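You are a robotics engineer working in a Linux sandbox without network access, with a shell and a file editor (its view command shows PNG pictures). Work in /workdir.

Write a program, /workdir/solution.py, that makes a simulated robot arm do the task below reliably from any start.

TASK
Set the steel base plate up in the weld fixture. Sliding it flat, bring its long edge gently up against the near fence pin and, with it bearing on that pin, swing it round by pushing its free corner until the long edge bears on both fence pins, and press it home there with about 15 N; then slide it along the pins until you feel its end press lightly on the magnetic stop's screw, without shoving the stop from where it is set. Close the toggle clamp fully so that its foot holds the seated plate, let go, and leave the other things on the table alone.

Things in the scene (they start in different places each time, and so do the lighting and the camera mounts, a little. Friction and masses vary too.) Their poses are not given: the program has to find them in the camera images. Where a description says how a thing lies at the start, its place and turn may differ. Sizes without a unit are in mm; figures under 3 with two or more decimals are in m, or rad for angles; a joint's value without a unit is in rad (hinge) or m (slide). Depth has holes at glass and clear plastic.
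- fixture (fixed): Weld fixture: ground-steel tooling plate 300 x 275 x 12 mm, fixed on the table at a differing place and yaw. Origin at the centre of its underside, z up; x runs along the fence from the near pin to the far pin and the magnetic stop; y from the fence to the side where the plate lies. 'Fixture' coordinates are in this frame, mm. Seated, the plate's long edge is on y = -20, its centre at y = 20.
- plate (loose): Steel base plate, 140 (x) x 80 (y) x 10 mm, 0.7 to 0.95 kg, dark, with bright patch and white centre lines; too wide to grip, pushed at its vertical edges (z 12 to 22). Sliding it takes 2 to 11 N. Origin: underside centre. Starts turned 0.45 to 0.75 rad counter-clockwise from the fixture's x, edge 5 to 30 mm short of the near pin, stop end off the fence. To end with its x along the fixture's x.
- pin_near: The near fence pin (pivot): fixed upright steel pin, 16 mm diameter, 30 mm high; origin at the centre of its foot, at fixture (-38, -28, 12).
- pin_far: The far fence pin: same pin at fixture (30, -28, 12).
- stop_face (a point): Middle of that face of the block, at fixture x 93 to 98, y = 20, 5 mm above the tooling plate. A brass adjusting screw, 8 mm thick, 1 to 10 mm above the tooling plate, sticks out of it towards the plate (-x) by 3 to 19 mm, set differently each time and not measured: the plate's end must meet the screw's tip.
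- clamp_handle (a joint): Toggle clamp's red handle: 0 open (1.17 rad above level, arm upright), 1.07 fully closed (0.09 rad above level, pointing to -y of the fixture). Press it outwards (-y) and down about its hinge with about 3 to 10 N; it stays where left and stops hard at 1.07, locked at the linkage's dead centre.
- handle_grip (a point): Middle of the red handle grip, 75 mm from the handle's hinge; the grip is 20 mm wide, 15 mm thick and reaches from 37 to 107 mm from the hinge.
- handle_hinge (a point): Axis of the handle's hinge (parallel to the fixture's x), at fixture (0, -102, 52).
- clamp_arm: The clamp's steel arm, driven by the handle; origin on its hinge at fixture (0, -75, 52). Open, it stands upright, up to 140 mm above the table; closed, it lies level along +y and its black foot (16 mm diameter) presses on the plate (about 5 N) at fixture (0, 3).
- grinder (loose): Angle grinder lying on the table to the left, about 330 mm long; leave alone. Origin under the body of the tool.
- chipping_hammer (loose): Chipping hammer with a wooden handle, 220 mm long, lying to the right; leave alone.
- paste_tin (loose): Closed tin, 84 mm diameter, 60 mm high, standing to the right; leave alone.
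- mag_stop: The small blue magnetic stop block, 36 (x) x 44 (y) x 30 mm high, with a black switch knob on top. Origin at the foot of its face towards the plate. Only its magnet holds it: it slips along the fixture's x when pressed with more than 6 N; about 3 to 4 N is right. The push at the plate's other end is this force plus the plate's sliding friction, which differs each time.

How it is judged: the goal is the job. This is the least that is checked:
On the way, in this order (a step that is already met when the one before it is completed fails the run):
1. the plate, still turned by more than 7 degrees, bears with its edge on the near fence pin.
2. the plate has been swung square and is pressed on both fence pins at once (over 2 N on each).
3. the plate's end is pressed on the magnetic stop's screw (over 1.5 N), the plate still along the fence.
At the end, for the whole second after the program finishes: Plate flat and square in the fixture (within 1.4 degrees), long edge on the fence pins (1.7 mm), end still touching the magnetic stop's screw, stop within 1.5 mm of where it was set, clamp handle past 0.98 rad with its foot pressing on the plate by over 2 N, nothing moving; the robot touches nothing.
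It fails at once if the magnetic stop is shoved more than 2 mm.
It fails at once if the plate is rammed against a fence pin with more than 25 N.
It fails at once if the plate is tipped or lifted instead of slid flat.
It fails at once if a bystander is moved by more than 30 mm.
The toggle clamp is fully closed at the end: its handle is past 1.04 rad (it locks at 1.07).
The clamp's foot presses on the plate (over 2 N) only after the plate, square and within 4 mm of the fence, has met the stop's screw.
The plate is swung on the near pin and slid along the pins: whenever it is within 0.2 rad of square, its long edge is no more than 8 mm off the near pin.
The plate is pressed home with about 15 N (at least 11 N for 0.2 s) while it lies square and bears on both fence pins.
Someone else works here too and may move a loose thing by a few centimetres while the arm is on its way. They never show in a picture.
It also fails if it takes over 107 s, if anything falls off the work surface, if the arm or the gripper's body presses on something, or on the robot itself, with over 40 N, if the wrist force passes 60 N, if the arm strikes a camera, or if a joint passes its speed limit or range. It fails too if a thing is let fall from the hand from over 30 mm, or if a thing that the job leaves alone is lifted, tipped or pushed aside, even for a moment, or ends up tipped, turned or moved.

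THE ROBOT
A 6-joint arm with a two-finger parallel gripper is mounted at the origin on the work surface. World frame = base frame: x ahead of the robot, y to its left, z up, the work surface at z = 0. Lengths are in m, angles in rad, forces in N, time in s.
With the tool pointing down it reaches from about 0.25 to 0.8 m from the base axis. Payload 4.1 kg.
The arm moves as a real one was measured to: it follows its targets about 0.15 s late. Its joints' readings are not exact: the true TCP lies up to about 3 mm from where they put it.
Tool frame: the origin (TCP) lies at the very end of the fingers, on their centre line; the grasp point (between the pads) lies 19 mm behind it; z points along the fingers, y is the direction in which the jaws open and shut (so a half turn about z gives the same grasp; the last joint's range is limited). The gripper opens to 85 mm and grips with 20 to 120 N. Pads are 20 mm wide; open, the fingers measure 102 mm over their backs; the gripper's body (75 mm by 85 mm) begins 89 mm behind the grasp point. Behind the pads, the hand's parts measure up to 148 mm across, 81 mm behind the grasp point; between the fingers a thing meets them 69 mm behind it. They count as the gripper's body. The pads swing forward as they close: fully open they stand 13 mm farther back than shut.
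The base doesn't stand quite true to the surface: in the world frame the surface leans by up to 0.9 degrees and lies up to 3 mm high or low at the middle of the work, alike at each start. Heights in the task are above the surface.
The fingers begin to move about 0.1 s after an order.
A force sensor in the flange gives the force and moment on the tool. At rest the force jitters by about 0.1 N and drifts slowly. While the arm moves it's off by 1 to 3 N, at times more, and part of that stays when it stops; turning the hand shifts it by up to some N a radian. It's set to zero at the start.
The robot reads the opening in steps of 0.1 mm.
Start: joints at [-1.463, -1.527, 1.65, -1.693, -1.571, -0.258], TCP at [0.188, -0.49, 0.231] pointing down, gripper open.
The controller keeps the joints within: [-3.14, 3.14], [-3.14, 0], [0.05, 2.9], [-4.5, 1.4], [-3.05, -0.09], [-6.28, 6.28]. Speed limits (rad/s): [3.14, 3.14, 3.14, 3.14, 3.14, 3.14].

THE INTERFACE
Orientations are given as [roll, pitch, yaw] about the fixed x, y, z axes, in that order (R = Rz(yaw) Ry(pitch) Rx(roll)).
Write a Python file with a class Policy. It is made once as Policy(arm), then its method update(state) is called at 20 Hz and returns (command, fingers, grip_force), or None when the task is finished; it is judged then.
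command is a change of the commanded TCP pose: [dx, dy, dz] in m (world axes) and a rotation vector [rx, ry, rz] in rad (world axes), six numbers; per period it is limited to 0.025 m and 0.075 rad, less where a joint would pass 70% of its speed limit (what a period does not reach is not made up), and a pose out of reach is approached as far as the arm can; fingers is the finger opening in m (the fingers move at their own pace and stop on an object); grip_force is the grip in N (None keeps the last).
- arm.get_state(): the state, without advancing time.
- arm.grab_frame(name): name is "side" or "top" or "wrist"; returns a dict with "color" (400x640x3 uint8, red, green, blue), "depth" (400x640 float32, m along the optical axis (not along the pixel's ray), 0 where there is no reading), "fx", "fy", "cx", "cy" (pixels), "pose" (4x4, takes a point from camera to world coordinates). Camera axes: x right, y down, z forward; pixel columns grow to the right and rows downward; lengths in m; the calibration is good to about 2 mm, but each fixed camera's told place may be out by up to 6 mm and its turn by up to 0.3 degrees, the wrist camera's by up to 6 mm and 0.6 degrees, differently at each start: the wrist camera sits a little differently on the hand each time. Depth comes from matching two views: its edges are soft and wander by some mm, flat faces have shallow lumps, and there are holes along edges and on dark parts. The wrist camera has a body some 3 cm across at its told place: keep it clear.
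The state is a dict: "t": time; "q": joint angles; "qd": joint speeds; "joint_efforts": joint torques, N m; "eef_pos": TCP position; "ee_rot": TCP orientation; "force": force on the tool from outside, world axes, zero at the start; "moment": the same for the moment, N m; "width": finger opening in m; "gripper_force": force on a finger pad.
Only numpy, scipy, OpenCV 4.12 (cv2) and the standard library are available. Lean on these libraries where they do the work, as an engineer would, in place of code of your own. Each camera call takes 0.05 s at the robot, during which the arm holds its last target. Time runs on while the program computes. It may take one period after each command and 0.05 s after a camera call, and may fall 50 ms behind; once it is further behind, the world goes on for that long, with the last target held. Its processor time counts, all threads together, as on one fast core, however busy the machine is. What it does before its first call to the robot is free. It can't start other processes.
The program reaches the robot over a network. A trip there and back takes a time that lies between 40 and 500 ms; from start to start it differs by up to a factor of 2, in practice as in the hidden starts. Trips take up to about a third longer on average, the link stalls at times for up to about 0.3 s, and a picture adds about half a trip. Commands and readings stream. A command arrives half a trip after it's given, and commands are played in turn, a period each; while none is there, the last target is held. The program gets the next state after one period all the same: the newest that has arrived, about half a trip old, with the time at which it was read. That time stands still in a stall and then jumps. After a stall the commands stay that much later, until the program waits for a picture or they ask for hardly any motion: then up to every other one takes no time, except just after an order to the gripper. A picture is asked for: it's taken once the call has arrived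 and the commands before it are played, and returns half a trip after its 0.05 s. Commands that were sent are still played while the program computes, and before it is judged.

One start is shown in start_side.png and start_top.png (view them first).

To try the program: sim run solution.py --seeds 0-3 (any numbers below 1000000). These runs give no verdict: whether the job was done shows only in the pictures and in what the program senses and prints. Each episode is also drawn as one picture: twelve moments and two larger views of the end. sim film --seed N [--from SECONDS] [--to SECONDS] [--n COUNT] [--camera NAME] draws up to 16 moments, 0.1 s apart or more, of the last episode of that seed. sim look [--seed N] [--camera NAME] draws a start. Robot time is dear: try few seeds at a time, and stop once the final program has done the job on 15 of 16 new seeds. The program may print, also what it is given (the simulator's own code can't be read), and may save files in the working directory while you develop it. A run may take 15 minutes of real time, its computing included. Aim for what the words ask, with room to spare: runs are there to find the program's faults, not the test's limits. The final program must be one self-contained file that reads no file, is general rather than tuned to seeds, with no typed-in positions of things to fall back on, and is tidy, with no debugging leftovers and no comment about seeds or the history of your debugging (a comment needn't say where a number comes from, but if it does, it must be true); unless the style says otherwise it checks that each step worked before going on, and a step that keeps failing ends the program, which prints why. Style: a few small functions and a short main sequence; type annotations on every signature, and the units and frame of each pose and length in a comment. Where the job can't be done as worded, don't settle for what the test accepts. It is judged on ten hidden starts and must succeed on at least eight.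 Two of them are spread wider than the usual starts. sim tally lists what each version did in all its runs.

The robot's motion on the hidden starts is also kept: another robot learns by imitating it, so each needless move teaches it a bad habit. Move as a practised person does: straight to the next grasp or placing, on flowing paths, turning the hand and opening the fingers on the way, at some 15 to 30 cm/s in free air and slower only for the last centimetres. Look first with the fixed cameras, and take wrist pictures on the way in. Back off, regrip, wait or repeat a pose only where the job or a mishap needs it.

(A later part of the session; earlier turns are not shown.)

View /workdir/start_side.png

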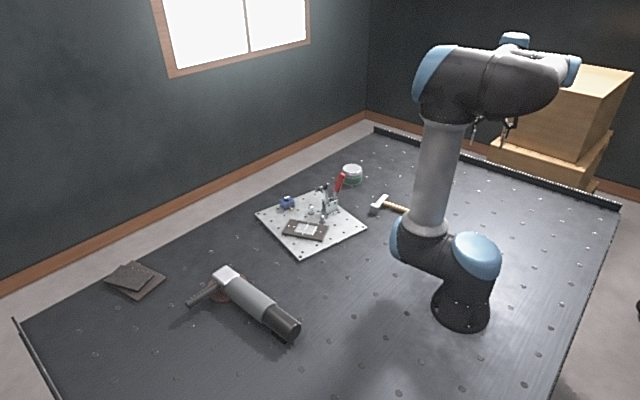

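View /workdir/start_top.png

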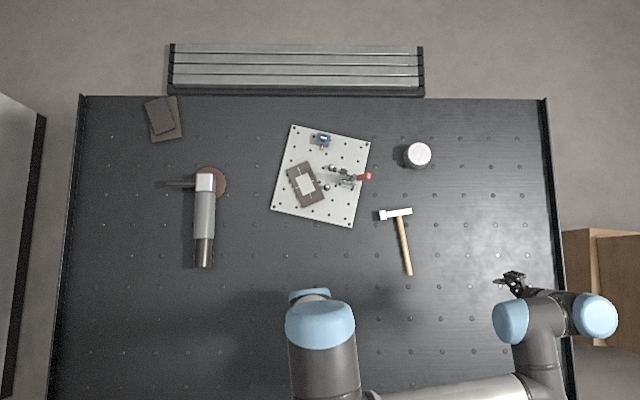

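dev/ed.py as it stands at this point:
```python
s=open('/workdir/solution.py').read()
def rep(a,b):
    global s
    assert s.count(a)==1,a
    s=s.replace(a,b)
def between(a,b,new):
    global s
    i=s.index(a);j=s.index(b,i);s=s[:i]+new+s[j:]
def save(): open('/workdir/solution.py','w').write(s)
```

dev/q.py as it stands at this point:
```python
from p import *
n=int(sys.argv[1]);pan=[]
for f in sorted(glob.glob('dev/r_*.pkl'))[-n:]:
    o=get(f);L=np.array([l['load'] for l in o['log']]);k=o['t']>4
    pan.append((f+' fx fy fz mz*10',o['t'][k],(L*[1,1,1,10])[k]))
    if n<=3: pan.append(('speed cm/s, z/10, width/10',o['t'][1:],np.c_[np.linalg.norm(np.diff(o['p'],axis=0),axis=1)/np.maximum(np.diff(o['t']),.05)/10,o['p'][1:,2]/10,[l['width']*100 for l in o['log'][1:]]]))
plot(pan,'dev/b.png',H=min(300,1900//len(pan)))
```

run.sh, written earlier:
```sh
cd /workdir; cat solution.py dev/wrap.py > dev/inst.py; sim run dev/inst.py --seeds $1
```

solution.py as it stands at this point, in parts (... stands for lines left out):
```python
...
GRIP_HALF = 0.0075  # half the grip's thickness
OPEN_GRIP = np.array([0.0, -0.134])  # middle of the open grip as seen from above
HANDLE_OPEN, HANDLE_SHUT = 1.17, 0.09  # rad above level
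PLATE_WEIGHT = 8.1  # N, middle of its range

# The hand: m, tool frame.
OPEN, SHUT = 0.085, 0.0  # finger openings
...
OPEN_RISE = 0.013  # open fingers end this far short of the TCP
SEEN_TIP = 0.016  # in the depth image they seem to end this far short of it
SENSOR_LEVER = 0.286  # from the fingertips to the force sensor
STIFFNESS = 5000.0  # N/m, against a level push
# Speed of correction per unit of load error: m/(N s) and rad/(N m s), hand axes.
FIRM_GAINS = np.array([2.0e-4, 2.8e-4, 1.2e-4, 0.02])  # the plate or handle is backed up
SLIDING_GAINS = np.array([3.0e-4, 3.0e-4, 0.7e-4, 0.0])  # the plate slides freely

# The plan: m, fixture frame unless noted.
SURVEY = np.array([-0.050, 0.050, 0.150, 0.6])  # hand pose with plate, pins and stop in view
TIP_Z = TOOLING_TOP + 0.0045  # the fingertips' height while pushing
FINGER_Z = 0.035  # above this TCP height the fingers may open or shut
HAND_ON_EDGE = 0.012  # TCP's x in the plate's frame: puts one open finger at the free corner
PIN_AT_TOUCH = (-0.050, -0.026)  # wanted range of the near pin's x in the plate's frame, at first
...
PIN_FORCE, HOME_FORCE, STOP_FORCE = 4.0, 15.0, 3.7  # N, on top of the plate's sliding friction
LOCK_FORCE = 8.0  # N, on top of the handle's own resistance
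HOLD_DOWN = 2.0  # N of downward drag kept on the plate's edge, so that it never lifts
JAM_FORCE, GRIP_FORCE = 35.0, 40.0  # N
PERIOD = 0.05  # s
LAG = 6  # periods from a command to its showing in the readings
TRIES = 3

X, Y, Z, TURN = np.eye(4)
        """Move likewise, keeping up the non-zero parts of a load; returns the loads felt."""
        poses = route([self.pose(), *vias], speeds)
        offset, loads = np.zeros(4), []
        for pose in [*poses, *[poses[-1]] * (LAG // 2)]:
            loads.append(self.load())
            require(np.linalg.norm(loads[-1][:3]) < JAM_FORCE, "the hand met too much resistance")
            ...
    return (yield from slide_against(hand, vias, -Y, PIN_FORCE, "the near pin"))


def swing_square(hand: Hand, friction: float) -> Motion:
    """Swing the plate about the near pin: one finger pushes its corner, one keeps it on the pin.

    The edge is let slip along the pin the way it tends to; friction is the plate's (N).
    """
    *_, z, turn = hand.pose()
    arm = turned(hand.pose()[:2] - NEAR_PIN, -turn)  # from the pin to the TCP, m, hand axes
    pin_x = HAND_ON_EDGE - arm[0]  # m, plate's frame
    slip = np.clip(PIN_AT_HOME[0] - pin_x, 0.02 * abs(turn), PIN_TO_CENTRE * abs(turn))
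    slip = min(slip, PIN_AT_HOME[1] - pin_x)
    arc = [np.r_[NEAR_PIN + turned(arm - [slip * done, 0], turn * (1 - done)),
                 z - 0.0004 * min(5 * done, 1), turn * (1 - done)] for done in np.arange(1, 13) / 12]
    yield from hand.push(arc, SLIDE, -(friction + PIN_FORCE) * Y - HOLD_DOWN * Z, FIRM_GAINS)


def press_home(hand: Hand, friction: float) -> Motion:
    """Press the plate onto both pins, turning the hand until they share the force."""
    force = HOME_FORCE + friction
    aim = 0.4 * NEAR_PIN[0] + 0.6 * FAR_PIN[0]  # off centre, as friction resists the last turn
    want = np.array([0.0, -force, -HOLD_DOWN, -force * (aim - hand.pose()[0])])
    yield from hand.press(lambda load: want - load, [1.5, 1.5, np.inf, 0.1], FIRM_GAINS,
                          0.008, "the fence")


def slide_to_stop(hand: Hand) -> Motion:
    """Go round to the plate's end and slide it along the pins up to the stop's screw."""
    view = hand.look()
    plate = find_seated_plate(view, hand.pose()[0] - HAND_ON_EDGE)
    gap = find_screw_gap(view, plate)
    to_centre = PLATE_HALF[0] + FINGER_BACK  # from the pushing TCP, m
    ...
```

```bash
cd /workdir; python3 - <<'E'
import sys;sys.path.insert(0,'dev')
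from ed import *
rep("STIFFNESS = 5000.0  # N/m, against a level push\n","STIFFNESS = 5000.0  # N/m, against a level push\nSAG = 1e-4  # m/N: the fingertips dip as they push away from the robot's base\n")
rep("FINGER_Z = 0.035","CLEAR_Z = 0.170  # at this TCP height the fingers clear the open clamp\nFINGER_Z = 0.035")
rep("SCREW_Z =","PLATE_WEIGHT = 8.1  # N, middle of its range\nSCREW_Z =")
rep("rad above level\nPLATE_WEIGHT = 8.1  # N, middle of its range\n","rad above level\n")
rep("JAM_FORCE, GRIP_FORCE = 35.0","JAM_FORCE, GRIP_FORCE = 40.0")
rep("LAG = 6  # periods from a command to its showing in the readings\n","SETTLE = 3  # periods allowed after a push for the readings to catch up\n")
rep("(LAG // 2)","SETTLE")
between("def swing_square","def slide_to_stop",'''def swing_square(hand: Hand, friction: float) -> Motion:
    """Swing the plate about the near pin: one finger pushes its corner, one keeps it on the pin.

    The edge may slip along the pin, as it tends to; friction is the plate's (N).
    """
    *_, z, turn = hand.pose()
    arm = turned(hand.pose()[:2] - NEAR_PIN, -turn)  # from the pin to the TCP, m, hand axes
    pin_x = HAND_ON_EDGE - arm[0]  # m, plate's frame
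    slip = np.clip(PIN_AT_HOME[0] - pin_x, 0.02 * abs(turn), 0.09 * abs(turn))
    slip = min(slip, PIN_AT_HOME[1] - pin_x)
    natural = 0.01 * abs(turn) <= slip <= 0.06 * abs(turn)  # else the fingers must drag the plate
    force = friction + PIN_FORCE * (1 if natural else 2.5)
    dip = SAG * force * (abs(turn) + 0.4)  # m; the push turns away from the arm's reach
    arc = [np.r_[NEAR_PIN + turned(arm - [slip * done, 0], turn * (1 - done)),
                 z - dip * np.sqrt(done), turn * (1 - done)] for done in np.arange(1, 13) / 12]
    yield from hand.push(arc, SLIDE, -force * Y - HOLD_DOWN * Z, FIRM_GAINS)


def press_home(hand: Hand, friction: float) -> Motion:
    """Press the plate onto both pins, turning the hand until they share the force."""
    force = HOME_FORCE + friction  # N
    aim = 0.4 * NEAR_PIN[0] + 0.6 * FAR_PIN[0]  # m; off centre, as friction resists the last turn
    want = np.array([0.0, -force, -HOLD_DOWN, -force * (aim - hand.pose()[0])])
    yield from hand.press(lambda load: want - load, [1.5, 1.5, 2.5, 0.1], FIRM_GAINS,
                          0.008, "the fence")


''')
between("def slide_to_stop","class Policy",'''def go_round_to_end(hand: Hand) -> Motion:
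    """Check the seating and land the shut fingers behind the plate's end.

    Returns the plate's x (m, fixture frame) and its distance from the screw (m).
    """
    view = hand.look()
    plate = find_seated_plate(view, hand.pose()[0] - HAND_ON_EDGE)
    gap = find_screw_gap(view, plate)
    landing = np.array([plate[0] - PLATE_HALF[0] - FINGER_BACK - 0.008, PUSH_Y, TIP_Z, 0.0])
    hand.next_opening = SHUT
    off = hand.way_off()
    yield from hand.move([*off, off[1] + 0.055 * Z, landing + 0.045 * Z, landing],
                         [0.04, 0.04, 0.1, 0.2, 0.15, SLOW])
    plate = find_seated_plate(hand.look(), plate[0])
    require(hand.state["width"] < 0.002, "the fingers did not shut")
    return plate[0], gap


def slide_to_stop(hand: Hand, plate_x: float, gap: float, friction: float) -> Motion:
    """Slide the plate from plate_x (m, fixture frame) over the gap (m) to the stop's screw."""
    touch = np.array([plate_x - PLATE_HALF[0] - FINGER_BACK, PUSH_Y, TIP_Z, 0.0])
    rise = SAG * max(friction - 1.5 * HOLD_DOWN, 0)  # m; keeps the fingers from binding the plate
    travels = [*np.arange(-0.0015, min(gap - 0.002, 0.005), 0.0015), gap]
    vias = [touch + travel * X + np.interp(travel, [0, 0.003], [0, rise]) * Z for travel in travels]
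    yield from slide_against(hand, vias, X, STOP_FORCE, "the stop's screw")
    find_seated_plate(hand.look(), plate_x + gap)


def set_plate(hand: Hand) -> Motion:
    """Seat the plate on both pins and against the stop's screw."""
    plate = yield from approach_plate(hand)
    friction = yield from bring_to_pin(hand, plate)
    yield from swing_square(hand, friction)
    yield from press_home(hand, friction)
    plate_x, gap = yield from go_round_to_end(hand)
    yield from slide_to_stop(hand, plate_x, gap, friction)


def close_clamp(hand: Hand) -> Motion:
    """Go over the clamp's arm, press the handle round to its hard stop and let go."""
    off = hand.way_off()
    over = [*off, at_height(off[1], CLEAR_Z), on_handle(HANDLE_OPEN) + [0, 0.015, 0.04, 0]]
    arc = [on_handle(angle) for angle in np.linspace(HANDLE_OPEN + 0.06, HANDLE_SHUT + 0.025, 10)]
    speeds = [0.04, 0.04, 0.1, FAST, 0.2] + [SLOW] * len(arc)
    loads = yield from hand.push(over + arc, speeds, np.zeros(4), FIRM_GAINS)
    force = np.median(-loads[-15:, 2]) + LOCK_FORCE  # N
    yield from hand.press(lambda load: -max(force + load[2], 0) * Z, 1.5, 1.6 * FIRM_GAINS,
                          0.012, "the handle's hard stop")
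    yield from hand.move([hand.pose() + 0.04 * Z], 0.15)
    require(find_handle(hand.look()) < HANDLE_SHUT + 0.02, "the clamp's handle is not fully shut")


def attempt(hand: Hand, step: Callable[[Hand], Motion]) -> Motion:
    """Do a step; if it fails, lift the hand clear and try again, a few times."""
    for tries_left in reversed(range(TRIES)):
        try:
            return (yield from step(hand))
        except StepFailed as failure:
            off = hand.way_off()
            yield from hand.move([*off, at_height(off[1], CLEAR_Z)], [0.04, 0.04, 0.1, FAST])
            require(tries_left, f"{failure}, on the last of {TRIES} tries")
            print(f"Trying again: {failure}.")


def job(hand: Hand) -> Motion:
    """The main sequence."""
    hand.get_bearings()
    yield from attempt(hand, set_plate)
    yield from attempt(hand, close_clamp)


''')
save()
E
cat solution.py; awk 'length>100{print FILENAME": "FNR": "length}' solution.py
```

```bash
cd /workdir; mv dev/r_*.pkl dev/old; sh dev/run.sh 9-10
# forced mishap: steer the plate the wrong way along its edge, and make one check fail once
cat solution.py dev/wrap.py > dev/inst2.py; cat >> dev/inst2.py <<'E'
PIN_AT_TOUCH=(-0.004,-0.003)
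_fh=find_handle;_n=[0]
def find_handle(v):
    _n[0]+=1
    return _fh(v)+(_n[0]==1)
E
sim run dev/inst2.py --seeds 5;python3 dev/q.py 3
```

View /workdir/dev/b.png

```text
"""Set a steel plate up in a weld fixture and close the toggle clamp on it.

The open fingers push the plate to the near pin, swing it onto the far pin and press it home; the
shut fingers then slide it to the stop's screw and press the clamp's handle down.

Units are m, rad, s, N and N m. The hand always points down. Conventions:
  hand pose   [x, y, z, turn] of the TCP in the fixture frame; at turn 0 the jaws open along the
              fence and the wrist camera is on the clamp's side
  plate pose  [x, y, turn] of the plate's centre in the fixture frame
  hand axes   the fixture's axes rotated about z by the hand's turn
  load        [fx, fy, fz, mz] that the hand exerts, in hand axes, mz about the TCP
  transform   4x4 matrix, translation in m
"""
from __future__ import annotations

from collections.abc import Callable, Generator
from typing import Any, NamedTuple

import cv2
import numpy as np
from numpy.typing import ArrayLike
from scipy.interpolate import BSpline
from scipy.optimize import least_squares
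from scipy.spatial.transform import Rotation

Array = np.ndarray
Picture = dict[str, Any]
Motion = Generator[Array, None, Any]  # yields one hand pose per period

# The fixture and the plate: m, fixture frame.
TOOLING_HALF, TOOLING_TOP = np.array([0.150, 0.1375]), 0.012
PLATE_HALF, PLATE_TOP = np.array([0.070, 0.040]), 0.022
NEAR_PIN, FAR_PIN = np.array([-0.038, -0.028]), np.array([0.030, -0.028])
PIN_TO_CENTRE = 0.048  # from a pin's axis to the centre line of a plate that bears on it
SEATED_Y = 0.020
STOP_CENTRE = np.array([0.1135, SEATED_Y])
PLATE_WEIGHT = 8.1  # N, middle of its range
SCREW_Z = 0.0175  # height of the screw's axis
HINGE = np.array([-0.102, 0.052])  # the handle's hinge: y, z
GRIP_HALF = 0.0075  # half the grip's thickness
OPEN_GRIP = np.array([0.0, -0.134])  # middle of the open grip as seen from above
HANDLE_OPEN, HANDLE_SHUT = 1.17, 0.09  # rad above level

# The hand: m, tool frame.
OPEN, SHUT = 0.085, 0.0  # finger openings
PAD_HALF = 0.010  # from the TCP to a finger's side
FINGER_BACK = 0.007  # from the TCP to a shut finger's back
OPEN_RISE = 0.013  # open fingers end this far short of the TCP
SEEN_TIP = 0.016  # in the depth image they seem to end this far short of it
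SENSOR_LEVER = 0.286  # from the fingertips to the force sensor
STIFFNESS = 5000.0  # N/m, against a level push
SAG = 1e-4  # m/N: the fingertips dip as they push away from the robot's base
# Speed of correction per unit of load error: m/(N s) and rad/(N m s), hand axes.
FIRM_GAINS = np.array([2.0e-4, 2.8e-4, 1.2e-4, 0.02])  # the plate or handle is backed up
SLIDING_GAINS = np.array([3.0e-4, 3.0e-4, 0.7e-4, 0.0])  # the plate slides freely

# The plan: m, fixture frame unless noted.
SURVEY = np.array([-0.050, 0.050, 0.150, 0.6])  # hand pose with plate, pins and stop in view
TIP_Z = TOOLING_TOP + 0.0045  # the fingertips' height while pushing
CLEAR_Z = 0.170  # at this TCP height the fingers clear the open clamp
FINGER_Z = 0.035  # above this TCP height the fingers may open or shut
HAND_ON_EDGE = 0.012  # TCP's x in the plate's frame: puts one open finger at the free corner
PIN_AT_TOUCH = (-0.050, -0.026)  # wanted range of the near pin's x in the plate's frame, at first
PIN_AT_HOME = (-0.022, -0.010)  # and after the swing, when the edge must reach the far pin too
PUSH_Y = SEATED_Y + 0.012  # pushing the end here turns the plate towards the far pin
GRIP_RADIUS = 0.092  # from the hinge to where the fingertips press the handle
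FAST, SLOW, SLIDE = 0.28, 0.06, 0.028  # m/s: free air, last centimetres, pushing the plate
TURN_RATE = 0.8  # rad/s, at most
PIN_FORCE, HOME_FORCE, STOP_FORCE = 4.0, 15.0, 3.7  # N, on top of the plate's sliding friction
LOCK_FORCE = 8.0  # N, on top of the handle's own resistance
HOLD_DOWN = 2.0  # N of downward drag kept on the plate's edge, so that it never lifts
JAM_FORCE, GRIP_FORCE = 40.0, 40.0  # N
PERIOD = 0.05  # s
SETTLE = 3  # periods allowed after a push for the readings to catch up
TRIES = 3

X, Y, Z, TURN = np.eye(4)


class StepFailed(Exception):
    """A step did not work; the message says why."""


class View(NamedTuple):
    """A wrist picture placed in the fixture frame."""
    color: Array  # H x W x 3, red, green, blue
    points: Array  # H x W x 3, m; NaN where there is no depth
    eye: Array  # the camera's position, m


def require(condition: Any, otherwise: str) -> None:
    if not condition:
        raise StepFailed(otherwise)


# ---------------------------------------------------------------- geometry

def rigid(xyz: ArrayLike, rpy: ArrayLike = (0.0, 0.0, 0.0)) -> Array:
    """The transform with this translation (m) and roll, pitch, yaw (rad)."""
    transform = np.eye(4)
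    transform[:3, :3], transform[:3, 3] = Rotation.from_euler("xyz", rpy).as_matrix(), xyz
    return transform


def turned(xy: ArrayLike, angle: float) -> Array:
    """2D points or vectors rotated counter-clockwise by angle (rad)."""
    c, s = np.cos(angle), np.sin(angle)
    return np.asarray(xy) @ np.array([[c, s], [-s, c]])


def shifted(pose: Array, offset: Array) -> Array:
    """A hand pose moved by [dx, dy, dz, dturn] (m, rad, hand axes)."""
    return pose + np.r_[turned(offset[:2], pose[3]), offset[2:]]


def at_height(pose: Array, z: float) -> Array:
    """A hand pose moved straight up or down to z (m)."""
    return np.r_[pose[:2], z, pose[3]]


def behind(plate: Array, gap: float, tip_z: float) -> Array:
    """Hand pose with the open fingertips gap (m) off the plate's outer edge, at tip_z (m)."""
    offset = [HAND_ON_EDGE, PLATE_HALF[1] + PAD_HALF + gap]
    return np.r_[plate[:2] + turned(offset, plate[2]), tip_z - OPEN_RISE, plate[2]]


def on_handle(angle: float) -> Array:
    """Hand pose with the shut fingertips on the grip, the handle at angle (rad above level)."""
    y, z = HINGE + turned([-GRIP_RADIUS, GRIP_HALF], -angle)
    return np.array([0.0, y + PAD_HALF, z, 0.0])


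def route(poses: ArrayLike, speeds: ArrayLike) -> Array:
    """Hand poses, one per period, from the first pose to the last, rounding off those between.

    speeds (m/s) is one number or one per pose; the motion eases in and out.
    """
    count = len(poses)
    degree = min(2, count - 1)
    knots = np.pad(np.linspace(0, 1, count - degree + 1), degree, "edge")
    curve = BSpline(knots, np.c_[poses, np.broadcast_to(speeds, count)], degree)
    along = np.linspace(0, 1, 400)
    dense = curve(along)
    legs = np.diff(dense, axis=0)
    spans = np.maximum(np.linalg.norm(legs[:, :3], axis=1) / dense[1:, 4], abs(legs[:, 3]) / TURN_RATE)
    times = np.r_[0, np.cumsum(spans)]
    ticks = np.linspace(0, times[-1], int(times[-1] / PERIOD) + 2)
    ease = np.hanning(11)[1:-1]
    ticks = np.convolve(np.pad(ticks, len(ease) - 2, "edge"), ease / ease.sum(), "valid")
    return np.vstack([curve(np.interp(ticks[:-1], times, along))[:, :4], poses[-1]])


# ---------------------------------------------------------------- seeing

def cloud(picture: Picture, camera: Array) -> Array:
    """H x W x 3 points (m) in the frame that the transform camera leads to; NaN at holes."""
    z = np.where(picture["depth"] > 0, picture["depth"], np.float32("nan"))
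    rows, cols = np.indices(z.shape, np.float32)
    x, y = (cols - picture["cx"]) / picture["fx"], (rows - picture["cy"]) / picture["fy"]
    return cv2.transform(np.dstack([x * z, y * z, z]).astype(np.float32), camera[:3])


def blobs(mask: Array, least: int) -> list[Array]:
    """Masks of the largest few connected regions of at least this many pixels, largest first."""
    _, labels, stats, _ = cv2.connectedComponentsWithStats(mask.astype(np.uint8))
    areas = stats[1:, cv2.CC_STAT_AREA]
    return [labels == i + 1 for i in np.argsort(-areas)[:5] if areas[i] >= least]


def grown(mask: Array, size: int) -> Array:
    """The mask dilated by a disc this many pixels across."""
    disc = cv2.getStructuringElement(cv2.MORPH_ELLIPSE, (size, size))
    return cv2.dilate(mask.astype(np.uint8), disc) > 0


def reddest(color: Array, within: Array) -> Array:
    """Mask of the reddest pixels within a mask, however pale the lighting makes them."""
    red, green, blue = cv2.split(cv2.blur(color, (3, 3)).astype(np.int16))
    redness = (red - np.maximum(green, blue)) * within
    return redness > max(0.35 * redness.max(), 8)


def spot_fixture(picture: Picture) -> Array:
    """Rough fixture-to-world transform, from the red handle and the stop in the top picture."""
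    points, color = cloud(picture, picture["pose"]), picture["color"]
    xy, z = points[..., :2], points[..., 2]  # m, world frame
    raised = (z > 0.07) & (z < 0.18) & (np.linalg.norm(xy, axis=-1) < 0.8)
    grips = blobs(reddest(color, raised), 8)
    require(grips, "the top camera does not show the clamp's handle")
    grip, span = np.median(xy[grips[0]], 0), STOP_CENTRE - OPEN_GRIP
    ring = abs(np.linalg.norm(xy - grip, axis=-1) - np.linalg.norm(span)) < 0.04
    height = z - np.percentile(z[ring], 40)
    blocks = blobs(ring & (height > 0.03) & (height < 0.07), 50)
    require(blocks, "the top camera does not show the stop")
    bluest = max(blocks, key=lambda block: np.mean(color[block] @ [-0.5, -0.5, 1]))
    stop = np.median(xy[bluest], 0)
    yaw = np.angle(complex(*(stop - grip)) / complex(*span))
    return rigid([*(stop - turned(STOP_CENTRE, yaw)), 0], [0, 0, yaw])


def calibrate_mount(picture: Picture, tool: Array) -> Array:
    """Transform from the true wrist camera to the told one, from where the open fingers appear.

    tool is the tool-to-world transform at the time of the picture.
    """
    mount = np.linalg.inv(tool) @ picture["pose"]
    points = cloud(picture, mount).reshape(-1, 3)  # m, tool frame
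    points = points[(abs(points[:, 0]) < 0.025) & (points[:, 2] > -0.055) & (points[:, 2] < 0)]
    corners = []  # each fingertip's inner corner on the camera's side
    for side in (-1, 1):
        finger = points[abs(side * points[:, 1] - OPEN / 2) < 0.02]
        pad = finger[finger[:, 2] < -0.026]
        require(len(pad) > 300, "the wrist camera does not show both fingers")
        inner = np.median(pad[pad[:, 0] < np.percentile(pad[:, 0], 90) - 0.004, 1])
        flank = finger[abs(side * (finger[:, 1] - inner) - 0.0045) < 0.002]
        front = np.median(flank[flank[:, 2] < -0.026, 0])
        corners.append([front, inner, np.percentile(flank[abs(flank[:, 0] - front) < 8e-4, 2], 99)])
    seen = rigid(np.mean(corners, 0), [0, 0, (corners[0][0] - corners[1][0]) / (OPEN + 0.009)])
    return np.linalg.inv(mount) @ rigid([PAD_HALF, 0, -SEEN_TIP]) @ np.linalg.inv(seen) @ mount


def fit_tooling_top(view: View) -> Array:
    """Correction (transform) to the fixture frame's height and lean."""
    points = view.points[::4, ::4].reshape(-1, 3).astype(float)
    points = points[(abs(points[:, :2]) < TOOLING_HALF - 0.02).all(1)]
    require(len(points) > 500, "the tooling plate is not in the wrist picture")
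    basis = np.c_[points[:, :2], np.ones(len(points))]
    plane = np.array([0, 0, np.percentile(points[:, 2], 25)])
    for band in (0.004, 0.002, 0.001):
        on = abs(basis @ plane - points[:, 2]) < band
        plane = np.linalg.lstsq(basis[on], points[on, 2], rcond=None)[0]
    return rigid([0, 0, plane[2] - TOOLING_TOP], [plane[1], -plane[0], 0])


def fit_slab(view: View, half: Array, low: float, high: float, guess: Array) -> Array:
    """[x, y, turn] (m, rad, fixture frame) of a rectangular slab between two heights (m)."""
    z = view.points[..., 2]
    on_top = grown(abs(z - high) < 0.002, 11) & ~grown(z > high + 0.004, 13)
    above = on_top & (z >= (low + high) / 2)
    below = on_top & (z > low - 0.004) & ~above
    rays = view.points[(above & grown(below, 3)) | (below & grown(above, 3))][::3] - view.eye
    rim = view.eye[:2] + rays[:, :2] * (high - view.eye[2]) / rays[:, 2:]

    def misfit(pose: Array) -> Array:
        outside = (abs(turned(rim - pose[:2], -pose[2])) - half).max(1)
        return np.r_[outside, (pose - guess) * [0.1, 0.1, 0.01]]

    pose = guess
    for scale in (0.006, 0.001):
        pose = least_squares(misfit, pose, loss="cauchy", f_scale=scale, x_scale=[1, 1, 10]).x
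    require(np.sum(abs(misfit(pose)) < 0.0012) > 120, "an outline does not match the wrist picture")
    return pose


def fit_tooling_rim(view: View) -> Array:
    """Correction (transform) to the fixture frame's place and yaw."""
    x, y, yaw = fit_slab(view, TOOLING_HALF, 0.0, TOOLING_TOP, np.zeros(3))
    return rigid([x, y, 0], [0, 0, yaw])


def find_plate(view: View) -> Array:
    """The plate pose."""
    level = abs(view.points[..., 2] - PLATE_TOP) < 0.002
    tops = blobs(cv2.medianBlur(level.astype(np.uint8), 5), 3000)
    require(tops, "the plate is not in the wrist picture")
    box = cv2.boxPoints(cv2.minAreaRect(view.points[tops[0] & level][::7, :2].copy())).astype(float)
    length = max(box[1] - box[0], box[2] - box[1], key=np.linalg.norm)
    guess = np.r_[box.mean(0), np.angle(complex(*length) ** 2) / 2]
    return fit_slab(view, PLATE_HALF, TOOLING_TOP, PLATE_TOP, guess)


def find_seated_plate(view: View, near_x: float) -> Array:
    """Pose of the plate expected on the fence at about near_x (m); checks that it is there."""
    plate = fit_slab(view, PLATE_HALF, TOOLING_TOP, PLATE_TOP, np.array([near_x, SEATED_Y, 0.0]))
    require(abs(plate[2]) < 0.015 and abs(plate[1] - SEATED_Y) < 0.003, "the plate is off the fence")
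    return plate


def find_screw_gap(view: View, plate: Array) -> float:
    """Distance (m) from the seated plate's end to the screw's tip."""
    ahead, aside, z = np.moveaxis(view.points - [plate[0] + PLATE_HALF[0], plate[1], 0], -1, 0)
    tip = ahead[(ahead > 0.0015) & (abs(aside) < 0.0025) & (abs(z - SCREW_Z) < 0.002)]
    if len(tip) < 8 and plate[0] > 0:  # so close to the tip that it hides it
        return 0.0
    require(len(tip) >= 8, "the stop's screw is not in the wrist picture")
    return float(np.median(tip))


def find_handle(view: View) -> float:
    """The handle's angle above level (rad)."""
    x, y, z = np.moveaxis(view.points, -1, 0)
    table = z[(np.hypot(x, y - HINGE[0] + GRIP_RADIUS) < 0.05) & (z < 0.007)]
    grip = view.points[reddest(view.color, (abs(x) < 0.006) & (z > HINGE[1]))]
    arms = grip[:, 1:] - HINGE - [0, np.median(table)]  # y, z from the hinge, m
    arms = arms[abs(np.linalg.norm(arms, axis=1) - GRIP_RADIUS) < 0.01]
    require(len(arms) > 20, "the clamp's handle is not in the wrist picture")
    return float(np.median(np.arctan2(arms[:, 1], -arms[:, 0])) - GRIP_HALF / GRIP_RADIUS)


# ---------------------------------------------------------------- the arm

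class Hand:
    """Moves, feels and looks in the fixture frame."""

    def __init__(self, arm: Any) -> None:
        self.arm = arm
        self.state = arm.get_state()
        self.fresh = True  # False while the link stalls
        self.target = np.r_[self.state["eef_pos"], self.state["ee_rot"][2]]  # m, rad, world frame
        self.fixture = np.eye(4)  # fixture to world
        self.mount = np.eye(4)  # true wrist camera to told one
        self.bias = np.zeros(6)  # the force sensor's reading in free air, world axes
        self.opening = self.next_opening = OPEN

    def get_bearings(self) -> None:
        """At rest: find the fixture roughly and calibrate the wrist camera."""
        self.fixture = spot_fixture(self.arm.grab_frame("top"))
        tool = rigid(self.state["eef_pos"], self.state["ee_rot"])
        self.mount = calibrate_mount(self.arm.grab_frame("wrist"), tool)

    def yaw_at_no_turn(self) -> float:
        """The tool's yaw (rad, world frame) at turn 0."""
        return float(np.arctan2(self.fixture[1, 0], self.fixture[0, 0]) - np.pi / 2)

    def pose(self) -> Array:
        """The commanded hand pose."""
        xyz = (self.target[:3] - self.fixture[:3, 3]) @ self.fixture[:3, :3]
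        return np.r_[xyz, self.target[3] - self.yaw_at_no_turn()]

    def command(self, pose: Array) -> tuple[Array, float, float]:
        """The robot's command for going to this hand pose."""
        target = np.r_[self.fixture[:3] @ np.r_[pose[:3], 1], pose[3] + self.yaw_at_no_turn()]
        change, self.target = target - self.target, target
        if pose[2] > FINGER_Z:
            self.opening = self.next_opening
        return np.r_[change[:3], 0, 0, change[3]], self.opening, GRIP_FORCE

    def tare(self) -> None:
        self.bias = np.r_[self.state["force"], self.state["moment"]]

    def load(self) -> Array:
        """The load; its level part is taken from the moments, which are steadier than the forces."""
        _, _, fz, mx, my, mz = self.bias - np.r_[self.state["force"], self.state["moment"]]
        level = turned([-my, mx], -self.state["ee_rot"][2] - np.pi / 2) / SENSOR_LEVER
        return np.r_[level, fz, mz]

    def look(self, *fits: Callable[[View], Array]) -> View:
        """Take a wrist picture, and refine the fixture frame with each of the fits."""
        picture = self.arm.grab_frame("wrist")
        self.state = self.arm.get_state()

        def view() -> View:
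            camera = np.linalg.inv(self.fixture) @ picture["pose"] @ self.mount
            return View(picture["color"], cloud(picture, camera), camera[:3, 3])

        for fit in fits:
            self.fixture = self.fixture @ fit(view())
        return view()

    def comply(self, error: Array, gains: Array) -> Array:
        """This period's step (m, rad, hand axes) for a load error; none on stale readings."""
        return gains * error * PERIOD * self.fresh

    def move(self, vias: list[Array], speeds: ArrayLike) -> Motion:
        """Move past hand poses to the last one; speeds (m/s) are for here and for each of them."""
        yield from route([self.pose(), *vias], speeds)

    def push(self, vias: list[Array], speeds: ArrayLike, want: Array, gains: Array) -> Motion:
        """Move likewise, keeping up the non-zero parts of a load; returns the loads felt."""
        poses = route([self.pose(), *vias], speeds)
        offset, loads = np.zeros(4), []
        for pose in [*poses, *[poses[-1]] * SETTLE]:
            loads.append(self.load())
            require(np.linalg.norm(loads[-1][:3]) < JAM_FORCE, "the hand met too much resistance")
            offset += self.comply((want - loads[-1]) * (want != 0), gains)
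            yield shifted(pose, offset)
        return np.array(loads)

    def press(self, error: Callable[[Array], Array], slack: ArrayLike, gains: Array,
              reach: float, what: str) -> Motion:
        """Creep on until error(load) is within slack; fail if that takes more than reach (m)."""
        start, deadline = self.pose(), self.state["t"] + 10
        while np.any(abs(error(self.load())) > slack):
            near = np.linalg.norm((self.pose() - start)[:3]) < reach
            require(near and self.state["t"] < deadline, f"{what} was not felt")
            yield shifted(self.pose(), self.comply(error(self.load()), gains))

    def way_off(self) -> list[Array]:
        """Two hand poses that take the push off the plate, level, so as not to lift it."""
        push = self.load() * (X + Y)
        away = -push / max(np.linalg.norm(push), 1.0)
        return [shifted(self.pose(), gap * away - push / STIFFNESS) for gap in (0.001, 0.006)]


# ---------------------------------------------------------------- the steps

def approach_plate(hand: Hand) -> Motion:
    """Bring the open fingers to just above and behind the plate's edge; returns the plate pose."""
    hand.next_opening = OPEN
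    yield from hand.move([SURVEY], FAST)
    plate = find_plate(hand.look(fit_tooling_top, fit_tooling_rim))
    for _ in range(TRIES):
        hover = behind(plate, 0.008, PLATE_TOP + 0.008)
        yield from hand.move([at_height(hover, (hover[2] + hand.pose()[2]) / 2), hover], [FAST, FAST, 0.1])
        aimed, plate = plate, find_plate(hand.look(fit_tooling_top, fit_tooling_rim))
        if np.linalg.norm((plate - aimed) * [1, 1, 0.07]) < 0.005:
            return plate
    raise StepFailed("the plate does not lie still")


def slide_against(hand: Hand, vias: list[Array], way: Array, force: float, what: str) -> Motion:
    """Slide the plate along way (hand axes) until it bears with force (N) on what lies ahead.

    vias are hand poses, the last one where contact is due. Returns the sliding friction (N).
    """
    hand.tare()
    vias = [*vias[:-1], shifted(vias[-1], -0.0012 * way)]
    loads = yield from hand.push(vias, SLIDE, -HOLD_DOWN * Z, SLIDING_GAINS)
    sliding = loads[loads @ way > 1][-20:]
    mu = np.median(sliding @ way / (PLATE_WEIGHT - sliding[:, 2])) if len(sliding) else 0.0

    def error(load: Array) -> Array:
        bearing = load @ way - mu * (PLATE_WEIGHT - load[2])  # downward drag adds to the friction
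        return (force - bearing) * way - (HOLD_DOWN + load[2]) * Z

    reach = 0.004 + (mu * PLATE_WEIGHT + force) / STIFFNESS
    yield from hand.press(error, [0.5, 1.0, np.inf, np.inf], SLIDING_GAINS, reach, what)
    return mu * (PLATE_WEIGHT + HOLD_DOWN)


def bring_to_pin(hand: Hand, plate: Array) -> Motion:
    """Push the plate's long edge gently up against the near pin; returns the friction (N)."""
    pin = turned(NEAR_PIN - plate[:2], -plate[2])  # m, plate's frame
    gap = max(-pin[1] - PIN_TO_CENTRE, 0.0)
    aside = np.clip(pin[0] - np.clip(pin[0], *PIN_AT_TOUCH), -0.4 * gap, 0.4 * gap)
    require(abs(pin[0] - aside) < PLATE_HALF[0] - 0.005, "the plate's edge would miss the near pin")
    vias = [behind(plate, 0.008, TIP_Z), behind(plate, 0.002, TIP_Z), behind(plate, 0.0, TIP_Z)]
    vias.append(shifted(vias[-1], aside * X - gap * Y))
    return (yield from slide_against(hand, vias, -Y, PIN_FORCE, "the near pin"))


def swing_square(hand: Hand, friction: float) -> Motion:
    """Swing the plate about the near pin: one finger pushes its corner, one keeps it on the pin.

    The edge may slip along the pin, as it tends to; friction is the plate's (N).
    """
    *_, z, turn = hand.pose()
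    arm = turned(hand.pose()[:2] - NEAR_PIN, -turn)  # from the pin to the TCP, m, hand axes
    pin_x = HAND_ON_EDGE - arm[0]  # m, plate's frame
    slip = np.clip(PIN_AT_HOME[0] - pin_x, 0.02 * abs(turn), 0.09 * abs(turn))
    slip = min(slip, PIN_AT_HOME[1] - pin_x)
    natural = 0.01 * abs(turn) <= slip <= 0.06 * abs(turn)  # else the fingers must drag the plate
    force = friction + PIN_FORCE * (1 if natural else 2.5)
    dip = SAG * force * (abs(turn) + 0.4)  # m; the push turns away from the arm's reach
    arc = [np.r_[NEAR_PIN + turned(arm - [slip * done, 0], turn * (1 - done)),
                 z - dip * np.sqrt(done), turn * (1 - done)] for done in np.arange(1, 13) / 12]
    yield from hand.push(arc, SLIDE, -force * Y - HOLD_DOWN * Z, FIRM_GAINS)


def press_home(hand: Hand, friction: float) -> Motion:
    """Press the plate onto both pins, turning the hand until they share the force."""
    force = HOME_FORCE + friction  # N
    aim = 0.4 * NEAR_PIN[0] + 0.6 * FAR_PIN[0]  # m; off centre, as friction resists the last turn
    want = np.array([0.0, -force, -HOLD_DOWN, -force * (aim - hand.pose()[0])])
    yield from hand.press(lambda load: want - load, [1.5, 1.5, 2.5, 0.1], FIRM_GAINS,
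                          0.008, "the fence")


def go_round_to_end(hand: Hand) -> Motion:
    """Check the seating and land the shut fingers behind the plate's end.

    Returns the plate's x (m, fixture frame) and its distance from the screw (m).
    """
    view = hand.look()
    plate = find_seated_plate(view, hand.pose()[0] - HAND_ON_EDGE)
    gap = find_screw_gap(view, plate)
    landing = np.array([plate[0] - PLATE_HALF[0] - FINGER_BACK - 0.008, PUSH_Y, TIP_Z, 0.0])
    hand.next_opening = SHUT
    off = hand.way_off()
    yield from hand.move([*off, off[1] + 0.055 * Z, landing + 0.045 * Z, landing],
                         [0.04, 0.04, 0.1, 0.2, 0.15, SLOW])
    plate = find_seated_plate(hand.look(), plate[0])
    require(hand.state["width"] < 0.002, "the fingers did not shut")
    return plate[0], gap


def slide_to_stop(hand: Hand, plate_x: float, gap: float, friction: float) -> Motion:
    """Slide the plate from plate_x (m, fixture frame) over the gap (m) to the stop's screw."""
    touch = np.array([plate_x - PLATE_HALF[0] - FINGER_BACK, PUSH_Y, TIP_Z, 0.0])
    rise = SAG * max(friction - 1.5 * HOLD_DOWN, 0)  # m; keeps the fingers from binding the plate
    travels = [*np.arange(-0.0015, min(gap - 0.002, 0.005), 0.0015), gap]
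    vias = [touch + travel * X + np.interp(travel, [0, 0.003], [0, rise]) * Z for travel in travels]
    yield from slide_against(hand, vias, X, STOP_FORCE, "the stop's screw")
    find_seated_plate(hand.look(), plate_x + gap)


def set_plate(hand: Hand) -> Motion:
    """Seat the plate on both pins and against the stop's screw."""
    plate = yield from approach_plate(hand)
    friction = yield from bring_to_pin(hand, plate)
    yield from swing_square(hand, friction)
    yield from press_home(hand, friction)
    plate_x, gap = yield from go_round_to_end(hand)
    yield from slide_to_stop(hand, plate_x, gap, friction)


def close_clamp(hand: Hand) -> Motion:
    """Go over the clamp's arm, press the handle round to its hard stop and let go."""
    off = hand.way_off()
    over = [*off, at_height(off[1], CLEAR_Z), on_handle(HANDLE_OPEN) + [0, 0.015, 0.04, 0]]
    arc = [on_handle(angle) for angle in np.linspace(HANDLE_OPEN + 0.06, HANDLE_SHUT + 0.025, 10)]
    speeds = [0.04, 0.04, 0.1, FAST, 0.2] + [SLOW] * len(arc)
    loads = yield from hand.push(over + arc, speeds, np.zeros(4), FIRM_GAINS)
    force = np.median(-loads[-15:, 2]) + LOCK_FORCE  # N
    yield from hand.press(lambda load: -max(force + load[2], 0) * Z, 1.5, 1.6 * FIRM_GAINS,
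                          0.012, "the handle's hard stop")
    yield from hand.move([hand.pose() + 0.04 * Z], 0.15)
    require(find_handle(hand.look()) < HANDLE_SHUT + 0.02, "the clamp's handle is not fully shut")


def attempt(hand: Hand, step: Callable[[Hand], Motion]) -> Motion:
    """Do a step; if it fails, lift the hand clear and try again, a few times."""
    for tries_left in reversed(range(TRIES)):
        try:
            return (yield from step(hand))
        except StepFailed as failure:
            off = hand.way_off()
            yield from hand.move([*off, at_height(off[1], CLEAR_Z)], [0.04, 0.04, 0.1, FAST])
            require(tries_left, f"{failure}, on the last of {TRIES} tries")
            print(f"Trying again: {failure}.")


def job(hand: Hand) -> Motion:
    """The main sequence."""
    hand.get_bearings()
    yield from attempt(hand, set_plate)
    yield from attempt(hand, close_clamp)


class Policy:
    def __init__(self, arm: Any) -> None:
        self.hand = Hand(arm)
        self.motion = job(self.hand)

    def update(self, state: dict[str, Any]) -> tuple[Array, float, float] | None:
        self.hand.fresh = state["t"] > self.hand.state["t"]
        self.hand.state = state
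        try:
            return self.hand.command(next(self.motion))
        except StopIteration:
            print("Done: the plate is seated and clamped.")
        except StepFailed as failure:
            print(f"Stopped: {failure}.")
        return None
solution.py: 145: 103
solution.py: 275: 101
solution.py: 342: 101
solution.py: 404: 107
```

```text
seed 9: ran (31.89 s)
  peaks (forces smoothed over 0.04 s; joint_speed as a share of its limit): {'wrist_N': 24.29, 'joint_speed': 0.23}
  printed:
     fix [-4.16 -4.15] 0.64 plate [-44.6   50.14  41.51] pin [-46.84 -62.89]
     fix [1.04 1.04] 0.10 plate [-45.28  50.69  41.49] pin [-46.67 -63.77]
     the near pin: t 6.2 +2.3s e0 [-0.   -9.54 -2.   -0.  ] load [  0.77 -13.27  -6.52   0.15] crept [ 1.45 -1.64  0.18  0.  ] at [-58.32  83.54   3.73  41.49]
     the fence: t 11.1 +1.9s e0 [  0.   -21.91  -2.    -0.15] load [ -1.4  -21.8   -2.42  -0.21] crept [ 0.6  -1.78  0.41 -0.01] at [-3.4  67.38  3.26 -0.01]
     seated [-15.49  19.85  -0.08]
     gap 28.42
     seated [-16.21  19.71  -0.19]
     the stop's screw: t 17.3 +3.8s e0 [10.29  0.   -2.    0.  ] load [14.26 -1.83 -5.4  -0.03] crept [3.64 0.   0.23 0.  ] at [-62.35  32.    17.22   0.  ]
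     seated [12.87 19.76 -0.27]
     the handle's hard stop: t 25.5 +4.0s e0 [-0.   -0.   -9.43 -0.  ] load [ 1.99 -0.56 -8.55  0.01] crept [-0. -0. -5.  0.] at [  -0.   -182.53   65.01    0.  ]
     handle 0.088
    Done: the plate is seated and clamped.
     id 219190275 mount [-3.69 -1.42  1.96] fixture [485.11 -72.6   -0.87] 8.32819088929054
seed 10: ran (29.07 s, 0.07 s of it while the program computed)
  peaks (forces smoothed over 0.04 s; joint_speed as a share of its limit): {'wrist_N': 22.55, 'joint_speed': 0.22}
  printed:
     fix [7.48 1.63] 0.57 plate [-46.95  43.34  40.32] pin [-39.33 -60.18]
     fix [0.25 0.21] 0.01 plate [-47.23  43.46  40.32] pin [-39.2  -60.46]
     the near pin: t 6.5 +2.3s e0 [-0.   -8.99 -2.   -0.  ] load [  0.72 -11.36  -5.32   0.2 ] crept [ 1.67 -1.97  0.19  0.  ] at [-61.47  78.8    3.59  40.32]
     the fence: t 11.5 +1.4s e0 [  0.   -21.22  -2.    -0.14] load [ -0.88 -22.48  -3.    -0.05] crept [ 0.47 -1.95  0.03 -0.13] at [-3.53 66.45  2.63 -0.13]
     seated [-15.29  19.25   0.08]
     gap 21.38
     seated [-15.47  20.11   0.17]
     the stop's screw: t 16.9 +3.2s e0 [ 9.1  0.  -2.   0. ] load [12.63 -0.85 -5.82 -0.03] crept [2.95 0.   0.14 0.  ] at [-69.33  32.    16.97   0.  ]
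     seated [ 6.8  20.11  0.22]
     the handle's hard stop: t 24.6 +2.1s e0 [-0.   -0.   -9.25 -0.  ] load [ 3.03 -1.05 -8.08  0.03] crept [-0.   -0.   -2.52  0.  ] at [  -0.   -182.53   67.48    0.  ]
     handle 0.090
    Done: the plate is seated and clamped.
     id 219190130 mount [ 2.57 -3.66 -3.  ] fixture [536.51 -23.23  -0.85] -9.640889170249466
seed 9 drawn, picture: /workdir/pics/film_51_9.png
seed 10 drawn, picture: /workdir/pics/film_51_10.png
2 run
seed 5: ran (36.14 s)
  peaks (forces smoothed over 0.04 s; joint_speed as a share of its limit): {'wrist_N': 19.75, 'joint_speed': 0.25}
  printed:
     fix [3.76 3.85] 0.70 plate [-51.61  45.3   26.28] pin [-20.24 -71.75]
     fix [1.04 0.34] -0.08 plate [-52.04  45.84  26.63] pin [-20.54 -72.3 ]
     the near pin: t 7.3 +1.5s e0 [-0.   -6.92 -2.   -0.  ] load [ 0.25 -7.14 -2.87  0.07] crept [ 0.71 -1.42 -0.06  0.  ] at [-61.34  69.48   3.12  26.63]
     the fence: t 11.0 +1.5s e0 [  0.   -18.65  -2.    -0.35] load [  0.76 -19.03  -0.2   -0.41] crept [-0.6  -0.76 -0.57 -0.3 ] at [-16.6   67.42   1.99  -0.3 ]
     seated [-30.31  19.72   0.01]
     gap 34.54
     seated [-30.78  20.54   0.21]
     the stop's screw: t 17.0 +2.3s e0 [ 7.17  0.   -2.    0.  ] load [ 8.52  0.1  -3.94 -0.01] crept [ 2.1  -0.   -0.02  0.  ] at [-72.33  32.    16.37   0.  ]
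     seated [ 3.81 20.36  0.07]
     the handle's hard stop: t 23.7 +3.0s e0 [-0.   -0.   -8.57 -0.  ] load [ 2.68  0.39 -7.44  0.02] crept [-0.    0.   -3.74  0.  ] at [  -0.   -182.53   66.27    0.  ]
     handle 0.089
    Trying again: the clamp's handle is not fully shut.
     the handle's hard stop: t 31.2 +2.5s e0 [-0.   -0.   -7.78 -0.  ] load [ 2.78 -0.7  -6.51  0.03] crept [ 0.    0.   -3.67  0.  ] at [   0.   -182.53   66.33    0.  ]
     handle 0.089
    Done: the plate is seated and clamped.
     id 219238760 mount [-3.38  3.74 -0.82] fixture [514.18 106.1    1.48] -5.595025125792446
seed 5 drawn, picture: /workdir/pics/film_52_5.png
1 run
```

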